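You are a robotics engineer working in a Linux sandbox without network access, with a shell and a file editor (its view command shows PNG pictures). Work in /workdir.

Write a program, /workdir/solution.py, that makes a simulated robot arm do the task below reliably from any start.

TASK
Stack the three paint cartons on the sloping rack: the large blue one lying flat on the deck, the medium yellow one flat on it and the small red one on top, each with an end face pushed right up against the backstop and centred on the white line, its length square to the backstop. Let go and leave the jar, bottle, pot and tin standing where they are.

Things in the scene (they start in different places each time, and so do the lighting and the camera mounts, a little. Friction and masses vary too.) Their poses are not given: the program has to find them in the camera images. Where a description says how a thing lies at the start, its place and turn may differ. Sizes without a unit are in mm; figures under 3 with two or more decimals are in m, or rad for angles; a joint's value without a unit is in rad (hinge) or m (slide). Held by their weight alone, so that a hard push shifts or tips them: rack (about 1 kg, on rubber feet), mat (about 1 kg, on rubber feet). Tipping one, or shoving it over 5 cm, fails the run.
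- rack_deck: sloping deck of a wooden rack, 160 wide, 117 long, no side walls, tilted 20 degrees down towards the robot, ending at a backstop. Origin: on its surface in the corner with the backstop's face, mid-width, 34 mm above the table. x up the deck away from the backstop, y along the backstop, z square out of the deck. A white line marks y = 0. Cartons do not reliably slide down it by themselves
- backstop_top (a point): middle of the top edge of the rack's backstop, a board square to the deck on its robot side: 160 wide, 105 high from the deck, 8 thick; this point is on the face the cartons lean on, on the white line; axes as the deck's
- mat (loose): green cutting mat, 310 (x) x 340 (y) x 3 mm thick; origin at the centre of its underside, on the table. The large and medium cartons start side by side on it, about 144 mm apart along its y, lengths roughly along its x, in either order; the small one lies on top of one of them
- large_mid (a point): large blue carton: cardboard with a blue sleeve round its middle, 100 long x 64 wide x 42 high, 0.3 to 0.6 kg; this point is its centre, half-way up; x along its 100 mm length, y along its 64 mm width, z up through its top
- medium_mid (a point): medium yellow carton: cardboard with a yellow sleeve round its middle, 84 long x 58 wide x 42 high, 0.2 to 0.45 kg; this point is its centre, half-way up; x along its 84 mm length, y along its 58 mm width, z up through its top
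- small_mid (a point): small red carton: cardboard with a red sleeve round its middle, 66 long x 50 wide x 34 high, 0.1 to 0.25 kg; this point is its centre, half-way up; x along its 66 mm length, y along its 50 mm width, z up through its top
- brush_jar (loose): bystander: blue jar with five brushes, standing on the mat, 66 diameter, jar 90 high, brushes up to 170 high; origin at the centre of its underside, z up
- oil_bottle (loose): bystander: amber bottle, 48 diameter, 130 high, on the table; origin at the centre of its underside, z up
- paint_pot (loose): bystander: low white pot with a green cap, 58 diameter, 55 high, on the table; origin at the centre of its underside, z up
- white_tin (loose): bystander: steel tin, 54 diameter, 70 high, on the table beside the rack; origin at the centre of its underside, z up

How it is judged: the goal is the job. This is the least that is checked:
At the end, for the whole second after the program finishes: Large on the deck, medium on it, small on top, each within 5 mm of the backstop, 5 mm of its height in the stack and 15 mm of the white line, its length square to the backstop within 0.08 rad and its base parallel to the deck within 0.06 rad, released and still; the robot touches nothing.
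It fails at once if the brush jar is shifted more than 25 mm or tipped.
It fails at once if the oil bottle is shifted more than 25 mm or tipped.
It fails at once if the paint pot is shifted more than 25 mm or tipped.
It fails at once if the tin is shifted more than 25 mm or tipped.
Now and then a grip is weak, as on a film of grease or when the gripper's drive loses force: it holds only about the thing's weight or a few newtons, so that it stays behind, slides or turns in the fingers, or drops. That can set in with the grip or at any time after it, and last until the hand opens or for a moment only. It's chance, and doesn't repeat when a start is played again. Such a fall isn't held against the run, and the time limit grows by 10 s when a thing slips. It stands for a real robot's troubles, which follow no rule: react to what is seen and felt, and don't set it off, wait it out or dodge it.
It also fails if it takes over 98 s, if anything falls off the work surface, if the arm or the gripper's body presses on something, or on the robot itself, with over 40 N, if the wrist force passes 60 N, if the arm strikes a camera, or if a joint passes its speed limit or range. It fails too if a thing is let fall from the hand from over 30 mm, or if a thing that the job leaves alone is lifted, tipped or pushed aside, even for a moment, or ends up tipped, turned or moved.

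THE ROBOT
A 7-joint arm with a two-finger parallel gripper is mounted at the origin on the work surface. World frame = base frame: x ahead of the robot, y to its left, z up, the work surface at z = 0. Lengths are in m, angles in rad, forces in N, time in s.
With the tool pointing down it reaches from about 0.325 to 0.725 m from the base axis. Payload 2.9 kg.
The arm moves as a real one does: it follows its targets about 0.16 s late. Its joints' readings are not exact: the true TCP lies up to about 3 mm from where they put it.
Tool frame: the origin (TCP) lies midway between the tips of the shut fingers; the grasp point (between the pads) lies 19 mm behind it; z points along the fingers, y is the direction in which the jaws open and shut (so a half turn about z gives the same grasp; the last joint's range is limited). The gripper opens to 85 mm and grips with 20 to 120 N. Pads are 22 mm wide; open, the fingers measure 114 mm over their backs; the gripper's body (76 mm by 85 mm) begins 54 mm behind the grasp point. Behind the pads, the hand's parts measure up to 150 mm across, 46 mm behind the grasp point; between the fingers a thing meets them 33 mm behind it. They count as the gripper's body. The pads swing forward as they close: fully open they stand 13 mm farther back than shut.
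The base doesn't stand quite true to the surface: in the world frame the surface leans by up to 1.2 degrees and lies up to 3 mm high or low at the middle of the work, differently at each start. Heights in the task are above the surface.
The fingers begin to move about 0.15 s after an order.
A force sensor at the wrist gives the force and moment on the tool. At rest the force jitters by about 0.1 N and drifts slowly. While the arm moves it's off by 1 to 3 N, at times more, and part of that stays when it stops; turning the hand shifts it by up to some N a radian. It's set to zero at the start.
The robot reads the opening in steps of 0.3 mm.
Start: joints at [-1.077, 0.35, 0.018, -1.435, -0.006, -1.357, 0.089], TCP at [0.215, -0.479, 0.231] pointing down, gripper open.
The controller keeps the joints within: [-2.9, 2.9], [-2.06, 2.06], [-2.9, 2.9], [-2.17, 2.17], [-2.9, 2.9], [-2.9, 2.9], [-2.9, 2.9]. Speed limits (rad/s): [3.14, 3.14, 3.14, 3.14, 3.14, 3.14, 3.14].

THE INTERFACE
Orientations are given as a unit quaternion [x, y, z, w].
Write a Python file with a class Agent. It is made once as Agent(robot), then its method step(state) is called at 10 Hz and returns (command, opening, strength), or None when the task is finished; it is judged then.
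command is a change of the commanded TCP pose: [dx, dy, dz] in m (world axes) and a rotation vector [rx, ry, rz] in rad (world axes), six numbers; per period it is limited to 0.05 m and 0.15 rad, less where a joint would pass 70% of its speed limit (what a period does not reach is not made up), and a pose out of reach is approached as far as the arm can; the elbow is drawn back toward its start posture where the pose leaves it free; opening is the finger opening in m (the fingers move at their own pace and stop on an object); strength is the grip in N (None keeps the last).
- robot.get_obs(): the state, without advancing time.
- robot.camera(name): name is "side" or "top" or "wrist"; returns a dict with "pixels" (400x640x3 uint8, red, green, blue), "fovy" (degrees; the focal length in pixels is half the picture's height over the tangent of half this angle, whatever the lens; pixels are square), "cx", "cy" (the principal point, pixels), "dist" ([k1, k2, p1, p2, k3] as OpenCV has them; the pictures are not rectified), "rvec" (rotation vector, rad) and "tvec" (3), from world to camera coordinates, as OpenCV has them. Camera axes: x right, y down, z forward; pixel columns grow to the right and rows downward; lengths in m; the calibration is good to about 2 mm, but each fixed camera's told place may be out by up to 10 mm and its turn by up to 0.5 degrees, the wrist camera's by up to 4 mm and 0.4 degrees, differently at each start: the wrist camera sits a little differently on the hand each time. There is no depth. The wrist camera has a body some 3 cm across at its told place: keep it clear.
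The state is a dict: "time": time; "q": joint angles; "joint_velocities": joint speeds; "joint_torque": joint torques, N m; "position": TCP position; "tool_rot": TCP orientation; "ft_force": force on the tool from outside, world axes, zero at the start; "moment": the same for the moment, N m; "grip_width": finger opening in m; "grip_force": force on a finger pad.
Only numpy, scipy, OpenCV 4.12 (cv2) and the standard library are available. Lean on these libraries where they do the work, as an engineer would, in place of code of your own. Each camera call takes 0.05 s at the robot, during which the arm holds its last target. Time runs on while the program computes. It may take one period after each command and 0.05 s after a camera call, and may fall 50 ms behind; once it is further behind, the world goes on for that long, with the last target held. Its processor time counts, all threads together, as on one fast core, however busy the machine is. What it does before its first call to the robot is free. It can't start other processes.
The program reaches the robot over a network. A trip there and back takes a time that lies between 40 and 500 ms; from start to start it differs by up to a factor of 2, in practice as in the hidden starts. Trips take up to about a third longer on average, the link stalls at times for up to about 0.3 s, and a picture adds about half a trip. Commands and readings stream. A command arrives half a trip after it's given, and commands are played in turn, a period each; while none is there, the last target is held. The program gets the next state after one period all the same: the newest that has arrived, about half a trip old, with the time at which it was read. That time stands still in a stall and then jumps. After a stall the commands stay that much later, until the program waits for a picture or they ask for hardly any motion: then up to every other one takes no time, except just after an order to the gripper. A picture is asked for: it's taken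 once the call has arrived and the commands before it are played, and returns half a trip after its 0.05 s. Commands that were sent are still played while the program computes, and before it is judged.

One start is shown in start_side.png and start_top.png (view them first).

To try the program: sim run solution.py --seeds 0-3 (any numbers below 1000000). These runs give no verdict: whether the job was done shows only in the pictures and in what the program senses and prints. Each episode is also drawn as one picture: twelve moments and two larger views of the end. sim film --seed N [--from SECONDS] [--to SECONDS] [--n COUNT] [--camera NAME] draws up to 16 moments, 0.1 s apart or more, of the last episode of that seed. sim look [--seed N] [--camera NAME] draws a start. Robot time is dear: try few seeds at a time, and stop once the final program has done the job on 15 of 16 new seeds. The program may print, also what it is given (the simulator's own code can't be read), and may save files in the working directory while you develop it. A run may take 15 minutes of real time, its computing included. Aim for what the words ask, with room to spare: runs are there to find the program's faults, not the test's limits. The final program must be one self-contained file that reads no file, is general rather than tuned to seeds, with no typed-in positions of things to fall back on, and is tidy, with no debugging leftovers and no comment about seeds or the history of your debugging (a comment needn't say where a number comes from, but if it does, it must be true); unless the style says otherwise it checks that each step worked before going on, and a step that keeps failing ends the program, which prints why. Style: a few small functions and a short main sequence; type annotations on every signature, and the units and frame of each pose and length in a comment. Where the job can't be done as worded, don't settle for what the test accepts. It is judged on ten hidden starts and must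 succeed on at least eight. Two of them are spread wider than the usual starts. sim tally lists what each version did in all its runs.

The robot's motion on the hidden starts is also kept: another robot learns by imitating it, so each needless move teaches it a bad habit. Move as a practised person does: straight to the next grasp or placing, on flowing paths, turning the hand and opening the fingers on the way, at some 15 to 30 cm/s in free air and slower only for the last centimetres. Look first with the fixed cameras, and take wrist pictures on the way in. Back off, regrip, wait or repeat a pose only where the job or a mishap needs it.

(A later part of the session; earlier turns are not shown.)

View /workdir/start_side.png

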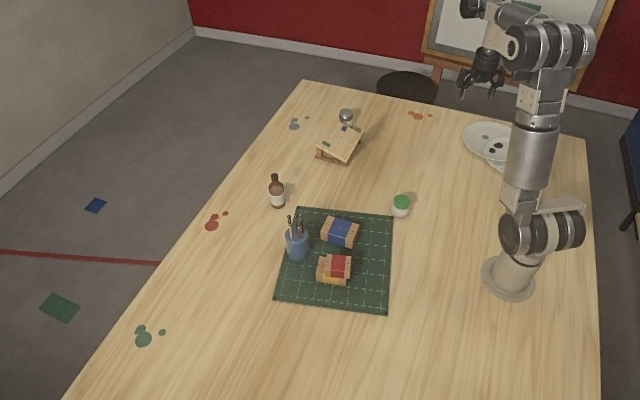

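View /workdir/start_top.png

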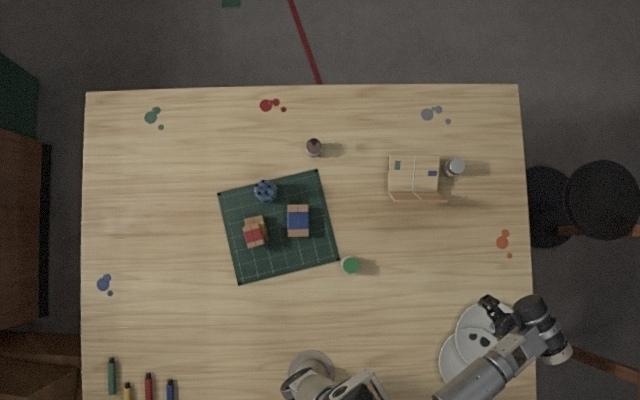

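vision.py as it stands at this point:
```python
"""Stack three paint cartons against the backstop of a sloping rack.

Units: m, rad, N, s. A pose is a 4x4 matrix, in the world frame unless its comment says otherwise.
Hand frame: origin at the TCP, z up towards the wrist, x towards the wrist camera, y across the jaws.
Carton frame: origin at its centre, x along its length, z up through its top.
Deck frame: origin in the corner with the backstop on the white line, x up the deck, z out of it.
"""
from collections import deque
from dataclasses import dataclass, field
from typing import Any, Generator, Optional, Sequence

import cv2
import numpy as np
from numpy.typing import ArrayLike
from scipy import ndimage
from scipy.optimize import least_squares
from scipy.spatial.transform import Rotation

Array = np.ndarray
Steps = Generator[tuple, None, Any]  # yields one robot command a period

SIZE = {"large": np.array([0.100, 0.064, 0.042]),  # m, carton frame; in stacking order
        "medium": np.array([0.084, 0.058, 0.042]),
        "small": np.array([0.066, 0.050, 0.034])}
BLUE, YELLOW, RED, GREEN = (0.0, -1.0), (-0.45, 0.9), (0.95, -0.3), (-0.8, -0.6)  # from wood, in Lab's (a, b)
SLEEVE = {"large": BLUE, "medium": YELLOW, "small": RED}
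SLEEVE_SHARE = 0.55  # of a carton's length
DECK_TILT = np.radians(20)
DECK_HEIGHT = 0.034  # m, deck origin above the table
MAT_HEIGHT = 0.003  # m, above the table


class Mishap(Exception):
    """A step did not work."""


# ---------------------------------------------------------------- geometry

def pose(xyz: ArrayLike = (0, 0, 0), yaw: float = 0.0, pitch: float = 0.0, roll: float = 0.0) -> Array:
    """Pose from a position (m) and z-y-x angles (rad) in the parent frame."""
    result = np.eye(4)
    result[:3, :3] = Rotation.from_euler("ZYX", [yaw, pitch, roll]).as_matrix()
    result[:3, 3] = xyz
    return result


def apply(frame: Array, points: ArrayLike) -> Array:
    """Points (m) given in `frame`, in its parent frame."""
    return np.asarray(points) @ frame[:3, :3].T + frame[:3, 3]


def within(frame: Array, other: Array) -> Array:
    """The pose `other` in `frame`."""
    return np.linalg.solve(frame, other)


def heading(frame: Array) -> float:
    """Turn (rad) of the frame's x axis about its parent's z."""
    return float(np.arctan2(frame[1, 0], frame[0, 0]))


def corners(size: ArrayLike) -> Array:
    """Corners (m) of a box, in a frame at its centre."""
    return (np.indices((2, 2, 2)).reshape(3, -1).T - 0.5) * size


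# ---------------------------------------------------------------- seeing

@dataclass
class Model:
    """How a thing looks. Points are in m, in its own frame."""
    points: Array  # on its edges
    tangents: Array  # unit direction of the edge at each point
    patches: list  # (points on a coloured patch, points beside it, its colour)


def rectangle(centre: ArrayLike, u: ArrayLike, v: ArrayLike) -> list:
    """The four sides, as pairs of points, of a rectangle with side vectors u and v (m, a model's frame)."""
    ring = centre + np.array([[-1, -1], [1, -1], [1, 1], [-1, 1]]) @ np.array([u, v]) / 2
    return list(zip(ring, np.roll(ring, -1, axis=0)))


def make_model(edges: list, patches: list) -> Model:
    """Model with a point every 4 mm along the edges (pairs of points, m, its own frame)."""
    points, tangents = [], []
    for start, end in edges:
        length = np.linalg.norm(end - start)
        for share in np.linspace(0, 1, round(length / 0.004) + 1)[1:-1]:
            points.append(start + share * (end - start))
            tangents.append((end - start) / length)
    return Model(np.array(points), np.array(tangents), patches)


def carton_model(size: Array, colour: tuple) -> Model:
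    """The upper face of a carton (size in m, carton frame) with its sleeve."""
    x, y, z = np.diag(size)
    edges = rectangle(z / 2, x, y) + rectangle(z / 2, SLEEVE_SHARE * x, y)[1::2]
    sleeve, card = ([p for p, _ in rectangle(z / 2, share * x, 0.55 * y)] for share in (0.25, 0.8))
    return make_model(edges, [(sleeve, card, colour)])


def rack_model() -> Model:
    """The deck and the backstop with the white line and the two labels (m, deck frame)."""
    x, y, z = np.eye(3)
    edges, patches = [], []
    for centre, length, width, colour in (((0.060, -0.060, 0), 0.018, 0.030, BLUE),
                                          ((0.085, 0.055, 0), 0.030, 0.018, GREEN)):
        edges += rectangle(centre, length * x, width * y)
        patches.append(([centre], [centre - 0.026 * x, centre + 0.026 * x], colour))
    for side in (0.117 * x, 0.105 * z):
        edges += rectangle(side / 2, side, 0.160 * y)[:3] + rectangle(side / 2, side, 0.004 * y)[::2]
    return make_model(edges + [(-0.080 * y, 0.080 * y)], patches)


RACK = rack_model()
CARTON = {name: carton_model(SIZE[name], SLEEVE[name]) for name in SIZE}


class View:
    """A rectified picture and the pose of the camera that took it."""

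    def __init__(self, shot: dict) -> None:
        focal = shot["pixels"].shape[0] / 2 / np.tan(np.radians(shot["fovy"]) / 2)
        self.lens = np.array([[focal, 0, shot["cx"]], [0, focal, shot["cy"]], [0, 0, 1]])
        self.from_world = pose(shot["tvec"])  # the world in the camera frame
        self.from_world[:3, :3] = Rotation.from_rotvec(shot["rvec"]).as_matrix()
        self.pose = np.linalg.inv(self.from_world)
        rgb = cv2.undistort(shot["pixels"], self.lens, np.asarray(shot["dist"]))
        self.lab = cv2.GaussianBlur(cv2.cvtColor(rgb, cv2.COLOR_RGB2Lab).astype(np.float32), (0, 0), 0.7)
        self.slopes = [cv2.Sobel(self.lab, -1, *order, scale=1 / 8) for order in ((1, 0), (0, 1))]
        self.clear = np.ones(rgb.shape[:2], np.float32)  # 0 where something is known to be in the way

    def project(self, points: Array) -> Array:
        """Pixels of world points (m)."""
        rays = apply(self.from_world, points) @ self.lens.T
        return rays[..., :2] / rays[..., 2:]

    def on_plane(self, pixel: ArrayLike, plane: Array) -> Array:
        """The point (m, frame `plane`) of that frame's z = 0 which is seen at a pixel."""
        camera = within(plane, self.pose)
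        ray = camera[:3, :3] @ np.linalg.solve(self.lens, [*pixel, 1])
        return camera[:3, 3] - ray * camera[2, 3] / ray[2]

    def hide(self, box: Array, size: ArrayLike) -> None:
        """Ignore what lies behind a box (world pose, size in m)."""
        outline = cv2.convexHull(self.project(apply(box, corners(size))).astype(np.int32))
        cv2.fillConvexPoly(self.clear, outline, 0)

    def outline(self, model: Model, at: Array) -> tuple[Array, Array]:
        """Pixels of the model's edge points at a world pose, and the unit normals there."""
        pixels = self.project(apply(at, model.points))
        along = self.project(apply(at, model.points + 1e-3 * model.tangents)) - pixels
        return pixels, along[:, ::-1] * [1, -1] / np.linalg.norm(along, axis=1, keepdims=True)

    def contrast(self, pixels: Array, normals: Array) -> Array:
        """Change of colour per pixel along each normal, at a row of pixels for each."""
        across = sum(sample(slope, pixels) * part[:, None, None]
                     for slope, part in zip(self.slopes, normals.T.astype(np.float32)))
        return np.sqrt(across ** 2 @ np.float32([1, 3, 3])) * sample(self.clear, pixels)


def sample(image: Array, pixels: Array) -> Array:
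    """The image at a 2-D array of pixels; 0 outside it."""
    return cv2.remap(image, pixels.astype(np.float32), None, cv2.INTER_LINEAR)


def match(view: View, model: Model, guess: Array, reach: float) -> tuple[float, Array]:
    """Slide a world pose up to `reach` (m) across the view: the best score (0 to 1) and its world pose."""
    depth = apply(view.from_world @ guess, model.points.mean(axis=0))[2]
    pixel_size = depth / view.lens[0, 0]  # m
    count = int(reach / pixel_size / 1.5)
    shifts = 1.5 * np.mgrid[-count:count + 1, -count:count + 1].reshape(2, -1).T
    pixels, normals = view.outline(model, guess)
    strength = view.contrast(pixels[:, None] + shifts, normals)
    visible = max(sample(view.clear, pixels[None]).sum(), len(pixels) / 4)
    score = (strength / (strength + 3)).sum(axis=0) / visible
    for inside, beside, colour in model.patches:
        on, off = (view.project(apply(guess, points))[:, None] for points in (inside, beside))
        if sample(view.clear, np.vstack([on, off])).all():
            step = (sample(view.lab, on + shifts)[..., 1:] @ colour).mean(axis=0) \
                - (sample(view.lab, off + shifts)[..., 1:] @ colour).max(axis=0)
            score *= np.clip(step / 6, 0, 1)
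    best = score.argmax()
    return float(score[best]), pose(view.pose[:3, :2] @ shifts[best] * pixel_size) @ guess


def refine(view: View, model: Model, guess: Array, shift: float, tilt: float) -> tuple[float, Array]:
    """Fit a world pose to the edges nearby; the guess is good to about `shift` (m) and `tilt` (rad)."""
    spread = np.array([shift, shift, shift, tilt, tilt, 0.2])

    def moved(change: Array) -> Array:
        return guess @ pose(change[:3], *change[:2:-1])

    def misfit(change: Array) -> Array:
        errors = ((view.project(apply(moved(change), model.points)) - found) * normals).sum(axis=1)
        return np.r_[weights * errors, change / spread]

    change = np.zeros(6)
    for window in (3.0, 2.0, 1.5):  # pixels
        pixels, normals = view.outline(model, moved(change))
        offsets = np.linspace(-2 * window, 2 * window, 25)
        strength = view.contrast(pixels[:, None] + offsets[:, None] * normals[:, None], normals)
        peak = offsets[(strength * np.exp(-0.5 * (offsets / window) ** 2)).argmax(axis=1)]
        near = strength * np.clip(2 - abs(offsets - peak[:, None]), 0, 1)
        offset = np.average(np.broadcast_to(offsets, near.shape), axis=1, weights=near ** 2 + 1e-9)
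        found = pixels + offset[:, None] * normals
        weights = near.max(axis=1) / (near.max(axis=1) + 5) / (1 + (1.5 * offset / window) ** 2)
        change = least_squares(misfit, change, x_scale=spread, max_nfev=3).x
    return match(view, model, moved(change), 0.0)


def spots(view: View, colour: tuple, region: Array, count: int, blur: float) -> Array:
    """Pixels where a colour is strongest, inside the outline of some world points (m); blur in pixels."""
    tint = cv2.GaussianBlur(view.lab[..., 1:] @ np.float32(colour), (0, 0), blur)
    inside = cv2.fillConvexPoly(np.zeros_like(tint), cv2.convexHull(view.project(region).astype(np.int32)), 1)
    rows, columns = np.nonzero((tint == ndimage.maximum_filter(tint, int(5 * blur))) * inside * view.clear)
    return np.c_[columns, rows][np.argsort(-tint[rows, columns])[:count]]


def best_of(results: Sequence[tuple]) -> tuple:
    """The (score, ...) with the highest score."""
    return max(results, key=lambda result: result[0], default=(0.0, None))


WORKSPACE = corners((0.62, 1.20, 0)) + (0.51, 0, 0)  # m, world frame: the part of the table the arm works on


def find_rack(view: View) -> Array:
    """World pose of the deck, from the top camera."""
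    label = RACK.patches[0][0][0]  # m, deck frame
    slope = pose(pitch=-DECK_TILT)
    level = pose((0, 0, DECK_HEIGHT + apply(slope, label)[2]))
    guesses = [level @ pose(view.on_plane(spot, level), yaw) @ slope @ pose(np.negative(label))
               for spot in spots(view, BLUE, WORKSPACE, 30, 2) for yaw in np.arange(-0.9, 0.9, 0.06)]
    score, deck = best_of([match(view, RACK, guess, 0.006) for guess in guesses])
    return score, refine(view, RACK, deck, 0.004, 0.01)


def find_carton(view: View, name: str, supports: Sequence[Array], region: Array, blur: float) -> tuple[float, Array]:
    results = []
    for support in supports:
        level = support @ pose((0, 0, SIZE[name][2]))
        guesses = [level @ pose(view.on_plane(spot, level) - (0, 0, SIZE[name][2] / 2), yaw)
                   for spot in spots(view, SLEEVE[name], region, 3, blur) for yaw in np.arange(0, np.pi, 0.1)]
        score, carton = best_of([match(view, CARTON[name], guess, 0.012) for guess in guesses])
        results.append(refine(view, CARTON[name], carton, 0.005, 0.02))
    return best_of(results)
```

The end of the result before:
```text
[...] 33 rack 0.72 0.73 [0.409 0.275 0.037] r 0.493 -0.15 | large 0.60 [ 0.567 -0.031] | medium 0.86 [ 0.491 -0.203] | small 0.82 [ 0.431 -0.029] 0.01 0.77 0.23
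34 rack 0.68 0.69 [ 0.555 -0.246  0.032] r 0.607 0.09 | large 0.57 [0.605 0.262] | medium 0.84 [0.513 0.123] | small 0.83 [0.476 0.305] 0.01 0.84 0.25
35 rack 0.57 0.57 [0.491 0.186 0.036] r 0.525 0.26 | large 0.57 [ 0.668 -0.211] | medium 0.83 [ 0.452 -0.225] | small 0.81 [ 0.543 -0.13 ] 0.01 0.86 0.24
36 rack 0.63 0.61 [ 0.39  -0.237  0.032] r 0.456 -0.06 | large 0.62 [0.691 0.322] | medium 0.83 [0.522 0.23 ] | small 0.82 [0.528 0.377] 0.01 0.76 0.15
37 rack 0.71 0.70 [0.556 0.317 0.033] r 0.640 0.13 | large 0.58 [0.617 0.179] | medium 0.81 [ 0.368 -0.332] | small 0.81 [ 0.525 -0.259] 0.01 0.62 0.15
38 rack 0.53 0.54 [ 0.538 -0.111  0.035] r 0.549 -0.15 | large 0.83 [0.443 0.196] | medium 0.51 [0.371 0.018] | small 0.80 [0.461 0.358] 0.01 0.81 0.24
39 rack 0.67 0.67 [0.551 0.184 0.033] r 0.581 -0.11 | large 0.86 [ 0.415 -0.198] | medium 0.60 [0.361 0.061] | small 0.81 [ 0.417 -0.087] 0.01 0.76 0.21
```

```bash
cd /workdir; cat > t2.py <<'E'
import pickle,time
from vision import *
cv2.setNumThreads(1)
np.set_printoptions(precision=1,suppress=True,linewidth=200)
f=lambda T:np.r_[T[:3,3]*1e3,Rotation.from_matrix(T[:3,:3]).as_euler('ZYX',True)]
for k in (0,10):
    top=View(pickle.load(open(f'data/s{k}.pkl','rb'))['top']);deck=find_rack(top)[1][1];print('top',f(deck))
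    pics=pickle.load(open(f'data/w{k}.pkl','rb'))[1]
    for i in range(6):
        t=time.time();v=View(pics[i][0]);s,T=best_of([match(v,RACK,deck@pose(yaw=y),.03) for y in(-.03,0,.03)]);s2,T=refine(v,RACK,T,.01,.015);print(i,'%.2f %.2f'%(s,s2),f(T),round(time.time()-t,2))
    for n,I,z in (('medium' if k==0 else 'large',range(6,12),.003),('small',range(12,16),.045)):
        s,C=find_carton(top,n,[pose((0,0,z))],WORKSPACE,4);print(n,f(C))
        for i in I:
            t=time.time();s,T=find_carton(View(pics[i][0]),n,[pose((0,0,z))],apply(C,corners(.06)),8);print(i,'%.2f'%s,f(T),round(time.time()-t,2))
S={n:[] for n in SIZE};F={n:[] for n in SIZE}
for i in range(40):
    v=View(pickle.load(open(f'data/s{i}.pkl','rb'))['top']);med=np.median(v.lab[100:330,120:520].reshape(-1,3),0)
    for n in SIZE:
        s,T=find_carton(v,n,[pose((0,0,.045 if n=='small' else .003))],WORKSPACE,4)
        a,b=[sample(v.lab,v.project(apply(T,p))[None])[0].mean(0) for p in CARTON[n].patches[0][:2]]
        (S if s>.72 else F)[n].append(np.r_[a-b,b-med,b-128])
for n in SIZE:
    print(n,np.min(S[n],0),np.max(S[n],0))
    if F[n]:print(' false',np.min(F[n],0),np.max(F[n],0))
E
OMP_NUM_THREADS=1 python3 t2.py
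```

```text
top [ 442.8 -183.5   32.4  -17.1  -20.3    0.3]
0 0.75 0.82 [ 435.9 -183.2   33.5  -17.3  -20.     1.4] 0.23
1 0.74 0.82 [ 435.7 -183.3   33.2  -17.2  -20.     1.3] 0.2
2 0.71 0.76 [ 435.3 -184.4   33.3  -17.3  -19.6    1. ] 0.36
3 0.68 0.72 [ 435.4 -184.7   34.   -17.4  -19.6    0.9] 0.4
4 0.76 0.83 [ 436.  -183.    33.9  -17.4  -20.     1.4] 0.23
5 0.79 0.84 [ 436.1 -182.8   33.8  -17.4  -20.     1.4] 0.21
medium [642.4 139.   26.1   6.9  -0.    0.2]
6 0.89 [632.3 138.4  26.2   7.7  -0.4   0.1] 0.09
7 0.89 [632.4 138.5  26.5   7.6  -0.5   0.2] 0.1
8 0.88 [632.9 137.2  26.9   7.5  -0.6   0.4] 0.23
9 0.88 [633.  136.9  27.    7.6  -0.4   0.4] 0.26
10 0.89 [632.5 138.3  26.5   7.7  -0.5   0.2] 0.1
11 0.89 [632.5 138.5  26.4   7.7  -0.4   0.1] 0.08
small [490.7 273.2  62.8 177.2  -0.1  -0. ]
12 0.91 [479.4 270.2  65.9 177.5  -0.4  -0.2] 0.08
13 0.91 [479.8 270.4  66.9 177.6  -0.2  -0.1] 0.08
14 0.91 [480.3 269.6  67.2 177.5  -0.1  -0.3] 0.17
15 0.90 [480.4 269.4  67.2 177.7  -0.2  -0.3] 0.28
top [ 541.  -249.5   31.2  -12.6  -19.5    1.1]
0 0.79 0.83 [ 542.5 -246.9   29.2  -12.6  -19.3    1. ] 0.09
1 0.79 0.83 [ 542.4 -246.9   29.   -12.7  -19.3    1. ] 0.09
2 0.75 0.79 [ 542.  -247.9   29.4  -12.8  -19.8    1.2] 0.19
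3 0.72 0.75 [ 541.9 -248.1   29.5  -12.8  -19.7    1.2] 0.2
4 0.82 0.84 [ 541.6 -246.4   29.5  -12.7  -19.2    1.1] 0.12
5 0.83 0.85 [ 541.5 -246.2   29.5  -12.7  -19.2    1.1] 0.11
large [485.8 110.4  25.1 108.4  -0.2  -0. ]
6 0.88 [487.5 114.3  24.7 108.5  -0.3   0.1] 0.05
7 0.88 [487.5 114.1  24.5 108.5  -0.2   0. ] 0.06
8 0.88 [487.4 113.1  24.7 108.4  -0.4   0. ] 0.13
9 0.87 [487.3 113.   24.7 108.4  -0.5   0.1] 0.15
10 0.89 [487.4 114.   24.7 108.5  -0.3   0.1] 0.06
11 0.88 [487.5 114.1  24.9 108.5  -0.4   0. ] 0.06
small [436.5 253.4  61.8 173.8  -0.    0.1]
12 0.88 [433.3 256.5  63.5 174.6  -0.3  -0.2] 0.05
13 0.88 [433.1 256.4  63.2 174.3  -0.3  -0.3] 0.05
14 0.88 [433.8 255.9  64.1 174.5  -0.3  -0.4] 0.06
15 0.88 [434.1 255.6  64.6 174.6  -0.2  -0.3] 0.07
large [-49.5  -3.5 -37.5 -41.6   0.4  -3.3 -35.2   4.2  11.8] [-21.6  -1.1 -28.8  -2.9   4.3   0.3  17.7   7.1  16.8]
 false [ -6.1  -2.1 -14.3 -93.5  -8.9 -16.8 -85.9  -5.5  -1.8] [ 42.1   4.8  -7.3 -38.   -0.6  -3.2 -28.7   4.3  11.8]
medium [  7.7  -6.4   9.4 -38.8  -1.3  -2.1 -23.5   3.8  13.8] [38.3  0.2 16.4  6.3  4.3  2.2  7.   7.1 17.7]
 false [-27.2 -20.8  -2.2 -61.2  -5.2  -7.  -38.8  -2.3   9.4] [ 35.3  -5.3   9.2 -11.9   7.   -0.8   7.4  11.   14.9]
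small [-51.1  10.9  -4.4 -34.2   1.6  -4.4 -27.8   5.3  11.4] [-10.1  22.    2.1  14.1   7.1   2.   21.5  10.   17. ]
```

```bash
cd /workdir; python3 - <<'E'
s=open('vision.py').read()
s=s[:s.index('WORKSPACE =')]
a=s.index('    pixels, normals = view.outline(model, guess)\n    strength');b=s.index('    best = score.argmax()')
s=s[:a]+'''    score = np.ones(len(shifts))
    for inside, beside, colour in model.patches:
        on, off = (view.project(apply(guess, points))[:, None] for points in (inside, beside))
        if sample(view.clear, np.vstack([on, off])).all():
            step = (sample(view.lab, on + shifts)[..., 1:] @ colour).mean(axis=0) \\
                - (sample(view.lab, off + shifts)[..., 1:] @ colour).max(axis=0)
            score *= np.clip((step - 2) / 4, 0, 1)
    if score.any():
        pixels, normals = view.outline(model, guess)
        strength = view.contrast(pixels[:, None] + shifts, normals)
        visible = max(sample(view.clear, pixels[None]).sum(), len(pixels) / 4)
        score *= (strength / (strength + 3)).sum(axis=0) / visible
'''+s[b:]
s=s.replace('''MAT_HEIGHT = 0.003  # m, above the table
''','''MAT_HEIGHT = 0.003  # m, above the table
TRAVEL_HEIGHT = 0.215  # m, world z of the TCP at which a held carton clears the brushes
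HOVER = 0.085  # m, TCP above a grasp along the hand's z, for the wrist picture
RACK_HOVER = 0.17  # m, deck z of the TCP for the wrist pictures of the rack
FAST, SLOW, CREEP = 0.28, 0.08, 0.007  # m/s
TURN_RATE = 1.2  # rad/s
GRIP = 70.0  # N
CARTON_SEEN, RACK_SEEN = 0.7, 0.4  # least scores of a match
TRIES = 4
''')
s+='''WORKSPACE = corners((0.62, 1.20, 0)) + (0.51, 0, 0)  # m, world frame: the part of the table in reach


def find_rack(top: View) -> Array:
    """World pose of the deck, from the top camera."""
    label = RACK.patches[0][0][0]  # m, deck frame
    slope = pose(pitch=-DECK_TILT)
    level = pose((0, 0, DECK_HEIGHT + apply(slope, label)[2]))
    turns = [pose(yaw=yaw) @ slope @ pose(np.negative(label)) for yaw in np.arange(-1.2, 1.2, 0.06)]
    places = [level @ pose(top.on_plane(spot, level)) for spot in spots(top, BLUE, WORKSPACE, 10, 2)]
    score, deck = best_of([match(top, RACK, place @ turn, 0.006) for place in places for turn in turns])
    if score < RACK_SEEN:
        raise Mishap("the rack is not to be seen")
    return refine(top, RACK, deck, 0.004, 0.005)[1]


def find_carton(view: View, name: str, support: Array, region: Array) -> tuple[float, Array]:
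    """Score and world pose of a carton on z = 0 of the world pose `support`, among the world points `region` (m)."""
    level = support @ pose((0, 0, SIZE[name][2]))
    blur = 0.01 * view.lens[0, 0] / apply(view.from_world, region.mean(axis=0))[2]
    turns = [pose((0, 0, -SIZE[name][2] / 2), yaw) for yaw in np.arange(0, np.pi, 0.1)]
    places = [level @ pose(view.on_plane(spot, level)) for spot in spots(view, SLEEVE[name], region, 3, blur)]
    score, carton = best_of([match(view, CARTON[name], place @ turn, 0.012) for place in places for turn in turns])
    return refine(view, CARTON[name], carton, 0.005, 0.02) if score else (0.0, support)


def survey_table(top: View) -> tuple[Array, Array, Array]:
    """The mat's outline, the jar's place and the places with room for a carton (x, y in m, world frame)."""
    cell = 0.005  # m
    low, high = WORKSPACE.min(axis=0), WORKSPACE.max(axis=0) + (0.12, 0, 0)
    grid = np.moveaxis(np.mgrid[low[0]:high[0]:cell, low[1]:high[1]:cell, 0:1][..., 0], 0, -1)
    lab = sample(top.lab, top.project(grid))
    tint = lab - np.median(lab, axis=(0, 1))
    green = largest((tint[..., 0] < -25) & (tint[..., 1] < -4))
    box = cv2.boxPoints(cv2.minAreaRect(cv2.findNonZero(green.astype(np.uint8))))
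    on_mat = cv2.fillConvexPoly(np.zeros(green.shape, np.uint8), box.astype(np.int32), 1) > 0
    mat_tint = lab - np.median(lab[green], axis=0)
    blue = (mat_tint[..., 2] < -5) & (sample(top.clear, top.project(grid)) > 0)
    jar = grid[largest(blue & ndimage.binary_dilation(on_mat, iterations=8))].mean(axis=0)
    bare = np.where(on_mat, np.linalg.norm(mat_tint[..., 1:], axis=2) < 6,
                    (np.linalg.norm(tint[..., 1:], axis=2) < 6) & (tint[..., 0] > -45))
    room = ndimage.distance_transform_edt(~ndimage.binary_opening(~bare, np.ones((5, 5))), cell)
    from_rim = ndimage.distance_transform_edt(on_mat, cell) + ndimage.distance_transform_edt(~on_mat, cell)
    free = (room > 0.075) & (from_rim > 0.05) & (abs(np.linalg.norm(grid, axis=2) - 0.52) < 0.15)
    return box[:, ::-1] * cell + low[:2], top.on_plane(top.project(jar), pose((0, 0, 0.05)))[:2], grid[free][:, :2]


def largest(mask: Array) -> Array:
    """The largest solid patch of a mask."""
    labels, count = ndimage.label(ndimage.binary_opening(mask, iterations=2))
    if not count:
        raise Mishap("the mat with the jar is not to be seen")
    return labels == 1 + np.bincount(labels.ravel())[1:].argmax()


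@dataclass
class Scene:
    """Where things were last seen: poses and x, y (m) in the world frame."""
    deck: Array
    cartons: dict[str, Array]
    covered: str  # the carton on which the small one starts
    mat: Array
    jar: Array
    free: Array
    stacked: list[str] = field(default_factory=list)


def survey(top: View) -> Scene:
    """Find everything in the top camera's picture."""
    deck, mat = find_rack(top), pose((0, 0, MAT_HEIGHT))
    found = {name: find_carton(top, name, mat, WORKSPACE) for name in ("large", "medium")}
    covered = min(found, key=lambda name: found[name][0])
    found["small"] = find_carton(top, "small", mat @ pose((0, 0, SIZE[covered][2])), WORKSPACE)
    cartons = {name: carton for name, (score, carton) in found.items() if name != covered and score > 0.6}
    if len(cartons) < 2:
        raise Mishap("the cartons are not all to be seen")
    top.hide(cartons["small"], SIZE["small"] + (0.006, 0.006, 0))
    below = (*cartons["small"][:2, 3], MAT_HEIGHT + SIZE[covered][2] / 2)
    cartons[covered] = best_of([match(top, CARTON[covered], pose(below, yaw), 0.025)
                                for yaw in np.arange(0, np.pi, 0.1)])[1]
    top.hide(cartons["large"], SIZE["large"] + 0.015)
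    return Scene(deck, cartons, covered, *survey_table(top))


def track(view: View, model: Model, guess: Array, reach: float, tilt: float) -> tuple[float, Array]:
    """Score and world pose of a thing within `reach` (m) and about `tilt` (rad) of the world pose `guess`."""
    return refine(view, model, match(view, model, guess, reach)[1], reach / 2, tilt)


def sight_rack(view: View, scene: Scene) -> None:
    """Update the deck's world pose from a wrist picture."""
    for name in scene.stacked:
        view.hide(scene.cartons[name], SIZE[name] + 0.006)
    score, deck = track(view, RACK, scene.deck, 0.028, 0.015)
    if score < RACK_SEEN:
        raise Mishap("the rack is not where it was")
    scene.deck = deck


# ---------------------------------------------------------------- moving

HOME = pose((0.215, -0.479, 0.231), -1.148, 0.003, 0.007)  # the hand's commanded world pose at the start
CAMERA = pose((0.0845, 0.0156, 0.1425), -1.5696, 0, 2.8103)  # the wrist camera's told pose, hand frame


def coordinates(hand: Array) -> Array:
    """x, y, z (m), yaw, pitch, roll (rad) of a world hand pose; the yaw is continuous over the wrist's range."""
    yaw, pitch, roll = Rotation.from_matrix(hand[:3, :3]).as_euler("ZYX")
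    return np.r_[hand[:3, 3], np.unwrap([np.arctan2(hand[1, 3], hand[0, 3]), yaw])[1], pitch, roll]


class Arm:
    """Commands the hand and watches the grip."""

    def __init__(self, robot: Any) -> None:
        self.robot = robot
        self.state: dict = {}
        self.target = HOME  # commanded world pose of the hand
        self.opening = 0.085  # m, commanded
        self.held_width = 0.0  # m, of what should be between the fingers

    def look(self, camera: str) -> View:
        """Take a picture; in the wrist camera's the fingers are masked."""
        view = View(self.robot.camera(camera))
        if camera == "wrist":
            dark = cv2.morphologyEx(view.lab[..., 0], cv2.MORPH_CLOSE, np.ones((3, 3))) < 22
            view.clear[cv2.dilate(dark.astype(np.uint8), np.ones((9, 9))) > 0] = 0
        return view

    def send(self, target: Array) -> Steps:
        """Command a world hand pose for one period."""
        turn = Rotation.from_matrix(target[:3, :3] @ self.target[:3, :3].T).as_rotvec()
        command = np.r_[target[:3, 3] - self.target[:3, 3], turn]
        self.target = target
        yield command, self.opening, GRIP
        if self.state["grip_width"] < self.held_width - 0.006:
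            self.held_width = 0.0
            raise Mishap("it slipped out of the fingers")

    def move(self, *legs: tuple[Array, float]) -> Steps:
        """Flow through (world hand pose, speed in m/s) waypoints, rounding the corners."""
        points = np.array([coordinates(self.target)] + [coordinates(hand) for hand, _ in legs])
        change = np.diff(points, axis=0)
        spans = np.maximum(np.linalg.norm(change[:, :3], axis=1) / [speed for _, speed in legs],
                           np.linalg.norm(change[:, 3:], axis=1) / TURN_RATE)
        times = np.r_[0, np.cumsum(spans + 1e-6)]
        ticks = np.arange(-0.1, times[-1] + 0.3, 0.1)
        path = np.column_stack([np.interp(ticks, times, column) for column in points.T])
        inner = min(0.37, *np.linalg.norm(points[:, :2], axis=1))  # m, least distance from the base axis
        path[:, :2] *= np.maximum(1, inner / np.linalg.norm(path[:, :2], axis=1, keepdims=True))
        for point in ndimage.uniform_filter1d(path, 5, axis=0, mode="nearest"):
            yield from self.send(pose(point[:3], *point[3:]))

    def touch(self, direction: Array, force: float, limit: float) -> Steps:
        for _ in range(15):
            if np.linalg.norm(self.state["position"] - self.target[:3, 3]) < 0.003:
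                break
            yield from self.send(self.target)
        rest = self.state["ft_force"]
        for _ in range(int(limit / CREEP * 10)):
            yield from self.send(pose(direction * CREEP / 10) @ self.target)
            if (rest - self.state["ft_force"]) @ direction > force:
                lead = (self.target[:3, 3] - self.state["position"]) @ direction
                yield from self.send(pose(-direction * lead) @ self.target)
                for _ in range(8):
                    yield from self.send(self.target)
                return True
        return False

    def grip(self, width: float) -> Steps:
        """Close on a thing of this width (m)."""
        self.opening = 0.0
        for _ in range(25):
            yield from self.send(self.target)
            if self.state["grip_width"] < width - 0.006:
                break
            if self.state["grip_width"] < width + 0.004 and self.state["grip_force"] > 10:
                self.held_width = width
                return
        raise Mishap("the fingers got no firm hold of it")

    def release(self, opening: float) -> Steps:
        """Open the fingers to `opening` (m)."""
        self.opening, self.held_width = opening, 0.0
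        for _ in range(25):
            yield from self.send(self.target)
            if self.state["grip_width"] > opening - 0.012:
                return
        raise Mishap("the fingers do not open")


def raised(hand: Array, height: float) -> Array:
    """A world hand pose drawn back by `height` (m) along its own z."""
    return hand @ pose((0, 0, height))


def route(scene: Scene, start: Array, end: Array) -> list[tuple[Array, float]]:
    """Legs between two world hand poses: direct over the bare mat, else over the top of everything."""
    line = np.linspace(start[:2, 3], end[:2, 3], 20)
    from_jar = np.linalg.norm(line - scene.jar, axis=1)
    on_mat = all(cv2.pointPolygonTest(np.float32(scene.mat), tuple(xy), False) > 0 for xy in line[[0, -1]])
    if np.linalg.norm(line[0] - line[-1]) < 0.04 or on_mat and from_jar.min() > min(0.14, *from_jar[[0, -1]] - 0.005):
        return [(end, FAST)]
    over = [pose((0, 0, max(0.0, TRAVEL_HEIGHT - hand[2, 3]))) @ hand for hand in (start, end)]
    return [(hand, FAST) for hand in (*over, end)]


# ---------------------------------------------------------------- the job

def opening_for(name: str) -> float:
    return SIZE[name][1] + 0.021


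def plan_grasp(scene: Scene, name: str, hand: Array) -> Array:
    def cost(grasp: Array) -> float:
        yaw = coordinates(grasp)[3]
        return abs(yaw - heading(scene.deck)) + 0.5 * abs(yaw - coordinates(hand)[3])
    return min((scene.cartons[name] @ pose(yaw=turn) @ pose((0.002, 0, -0.011)) for turn in (0, np.pi)), key=cost)


def pick(arm: Arm, scene: Scene, name: str) -> Steps:
    arm.opening = opening_for(name)
    clear = raised(arm.target, HOVER if arm.target[2, 3] < 0.08 else 0)
    yield from arm.move((clear, FAST), *route(scene, clear, raised(plan_grasp(scene, name, arm.target), HOVER)))
    guess = scene.cartons[name]
    score, carton = find_carton(arm.look("wrist"), name, raised(guess, -SIZE[name][2] / 2), apply(guess, corners(0.06)))
    print(name, 'score', score)
    if score < CARTON_SEEN:
        raise Mishap("it is not where it was")
    scene.cartons[name] = carton
    grasp = plan_grasp(scene, name, arm.target)
    yield from arm.move((raised(grasp, 0.055), FAST), (raised(grasp, 0.025), FAST), (grasp, SLOW))
    yield from arm.grip(SIZE[name][1])
    return within(grasp, carton)


def park(arm: Arm, scene: Scene, name: str, hold: Array) -> Steps:
    here = arm.target[:2, 3]
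    cost = np.linalg.norm(scene.free - here, axis=1) + 0.5 * np.linalg.norm(scene.free - scene.deck[:2, 3], axis=1)
    cost += np.linalg.norm(scene.free - scene.jar, axis=1) < 0.16
    spot = pose((*scene.free[cost.argmin()], MAT_HEIGHT + SIZE[name][2] / 2), heading(scene.deck))
    hand, clear = spot @ np.linalg.inv(hold), raised(arm.target, 0.04)
    yield from arm.move((clear, FAST), *route(scene, clear, raised(hand, HOVER)), (raised(hand, 0.03), FAST), (raised(hand, 0.01), SLOW))
    yield from arm.touch(-spot[:3, 2], 2.5, 0.025)
    yield from arm.release(opening_for(name))
    scene.cartons[name] = arm.target @ hold


def seat(name: str) -> Array:
    """A carton's pose in the finished stack, deck frame."""
    below = list(SIZE)[:list(SIZE).index(name)]
    return pose((SIZE[name][0] / 2, 0, sum(SIZE[other][2] for other in below) + SIZE[name][2] / 2))


def stack(arm: Arm, scene: Scene, name: str, hold: Array) -> Steps:
    def hand_at(gap: float, height: float) -> Array:
        return scene.deck @ pose((gap, 0, height)) @ seat(name) @ np.linalg.inv(hold)
    above = RACK_HOVER - seat(name)[2, 3] + 0.011
    clear = raised(arm.target, 0.04)
    yield from arm.move((clear, FAST), *route(scene, clear, hand_at(0.01, above)))
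    view = arm.look("wrist")
    hand = view.pose @ np.linalg.inv(CAMERA)
    score, carton = track(view, CARTON[name], hand @ hold, 0.008, 0.05)
    print('hold', score, fmt(within(hold, within(hand, carton))))
    hold = within(hand, carton)
    view.hide(carton, SIZE[name] + 0.004)
    sight_rack(view, scene)
    print('deck', fmt(scene.deck))
    yield from arm.move((hand_at(0.012, 0.025), FAST), (hand_at(0.004, 0.005), SLOW))
    yield from arm.touch(-scene.deck[:3, 0], 2.0, 0.014)
    print('touch', fmt(within(scene.deck @ seat(name), arm.target @ hold)))
    yield from arm.touch(-scene.deck[:3, 2], 4.0, 0.016)
    print('touch', fmt(within(scene.deck @ seat(name), arm.target @ hold)))
    yield from arm.release(opening_for(name))
    yield from arm.move((hand_at(0.005, above), FAST))
    view = arm.look("wrist")
    score, scene.cartons[name] = track(view, CARTON[name], scene.deck @ seat(name), 0.012, 0.03)
    scene.stacked.append(name)
    sight_rack(view, scene)
    print('deck', fmt(scene.deck))
    print('placed', score, fmt(within(scene.deck @ seat(name), scene.cartons[name])))


def job(arm: Arm) -> Steps:
    scene = survey(arm.look("top"))
    for name in SIZE:
        if name == scene.covered:
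            yield from park(arm, scene, "small", (yield from pick(arm, scene, "small")))
        yield from stack(arm, scene, name, (yield from pick(arm, scene, name)))


class Agent:
    """Plays the job one period at a time."""

    def __init__(self, robot: Any) -> None:
        cv2.setNumThreads(1)
        self.arm = Arm(robot)
        self.steps = job(self.arm)

    def step(self, state: dict) -> Optional[tuple]:
        self.arm.state = state
        try:
            return next(self.steps, None)
        except Mishap as mishap:
            print(f"Stopped: {mishap}")
            return None
'''
s=s.replace('''    tint = cv2.GaussianBlur(view.lab[..., 1:] @ np.float32(colour), (0, 0), blur)
''','''    tint = view.lab[..., 1:] @ np.float32(colour)
    tint = cv2.GaussianBlur(tint, (0, 0), blur) - 0.5 * cv2.blur(tint, (int(10 * blur),) * 2)
''')
open('solution.py','w').write(s)
E
cat > tail.py <<'E'

import pickle as _p, traceback as _tb
np.set_printoptions(precision=1,suppress=True,linewidth=200)
def fmt(T): return np.r_[T[:3,3]*1e3,Rotation.from_matrix(T[:3,:3]).as_euler('ZYX',True)]
_A=Agent
class _R:
    def __init__(s,r,a): s.r=r;s.a=a
    def camera(s,n):
        c=s.r.camera(n); s.a.pics.append((s.a.arm.state['time'],n,c)); return c
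    def get_obs(s): return s.r.get_obs()
class Agent(_A):
    def __init__(s,r): s.pics=[];s.log=[];super().__init__(_R(r,s))
    def step(s,st):
        try: c=super().step(st)
        except Exception: print(_tb.format_exc()); c=None
        g=s.steps;w=[]
        while g is not None: w.append(g.__name__); g=g.gi_yieldfrom
        s.log.append((st,s.arm.target,s.arm.opening,'/'.join(w[1:-1])))
        if c is None or 96<st['time']<96.11:
            tag='%.5f'%s.pics[0][2]['tvec'][0]; print('TAG',tag)
            _p.dump((s.log,s.pics),open(f'/workdir/data/r{tag}.pkl','wb'))
        return c
E
cat > dev.sh <<'E'
cat solution.py tail.py $2 > dev.py; sim run dev.py --seeds $1 | tee o.txt | grep -v 'TAG\|printed:'
awk '/^seed [0-9]+:/{s=$2+0} /TAG/{system("mv data/r"$2".pkl data/run"s".pkl")}' o.txt
E
cat > lg.py <<'E'
import pickle,sys,numpy as np,cv2
np.set_printoptions(precision=1,suppress=True,linewidth=200,floatmode='fixed')
log,pics=pickle.load(open(f'data/run{sys.argv[1]}.pkl','rb'))
ims=[cv2.putText(c['pixels'][...,::-1].copy(),'%.1f'%t,(5,20),0,.7,(255,255,255),2) for t,n,c in pics]
while len(ims)%3: ims.append(ims[0]*0)
cv2.imwrite('pics/r.png',np.vstack([np.hstack(ims[i:i+3]) for i in range(0,len(ims),3)]))
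if len(sys.argv)>2:
  for i,(st,T,o,w) in enumerate(log):
    if (len(sys.argv)==3 and any(k in w for k in sys.argv[2].split(','))) or (len(sys.argv)==4 and float(sys.argv[2])<=st['time']<=float(sys.argv[3])):
        R=T[:3,:3];print('%.2f'%st['time'],w,'T',T[:3,3]@R*1e3,'e',(st['position']-T[:3,3])@R*1e3,'F',st['ft_force']@R,'g %.1f %.0f'%(st['grip_width']*1e3,st['grip_force']))
E
bash dev.sh 2; python3 lg.py 2 touch,grip,release
```

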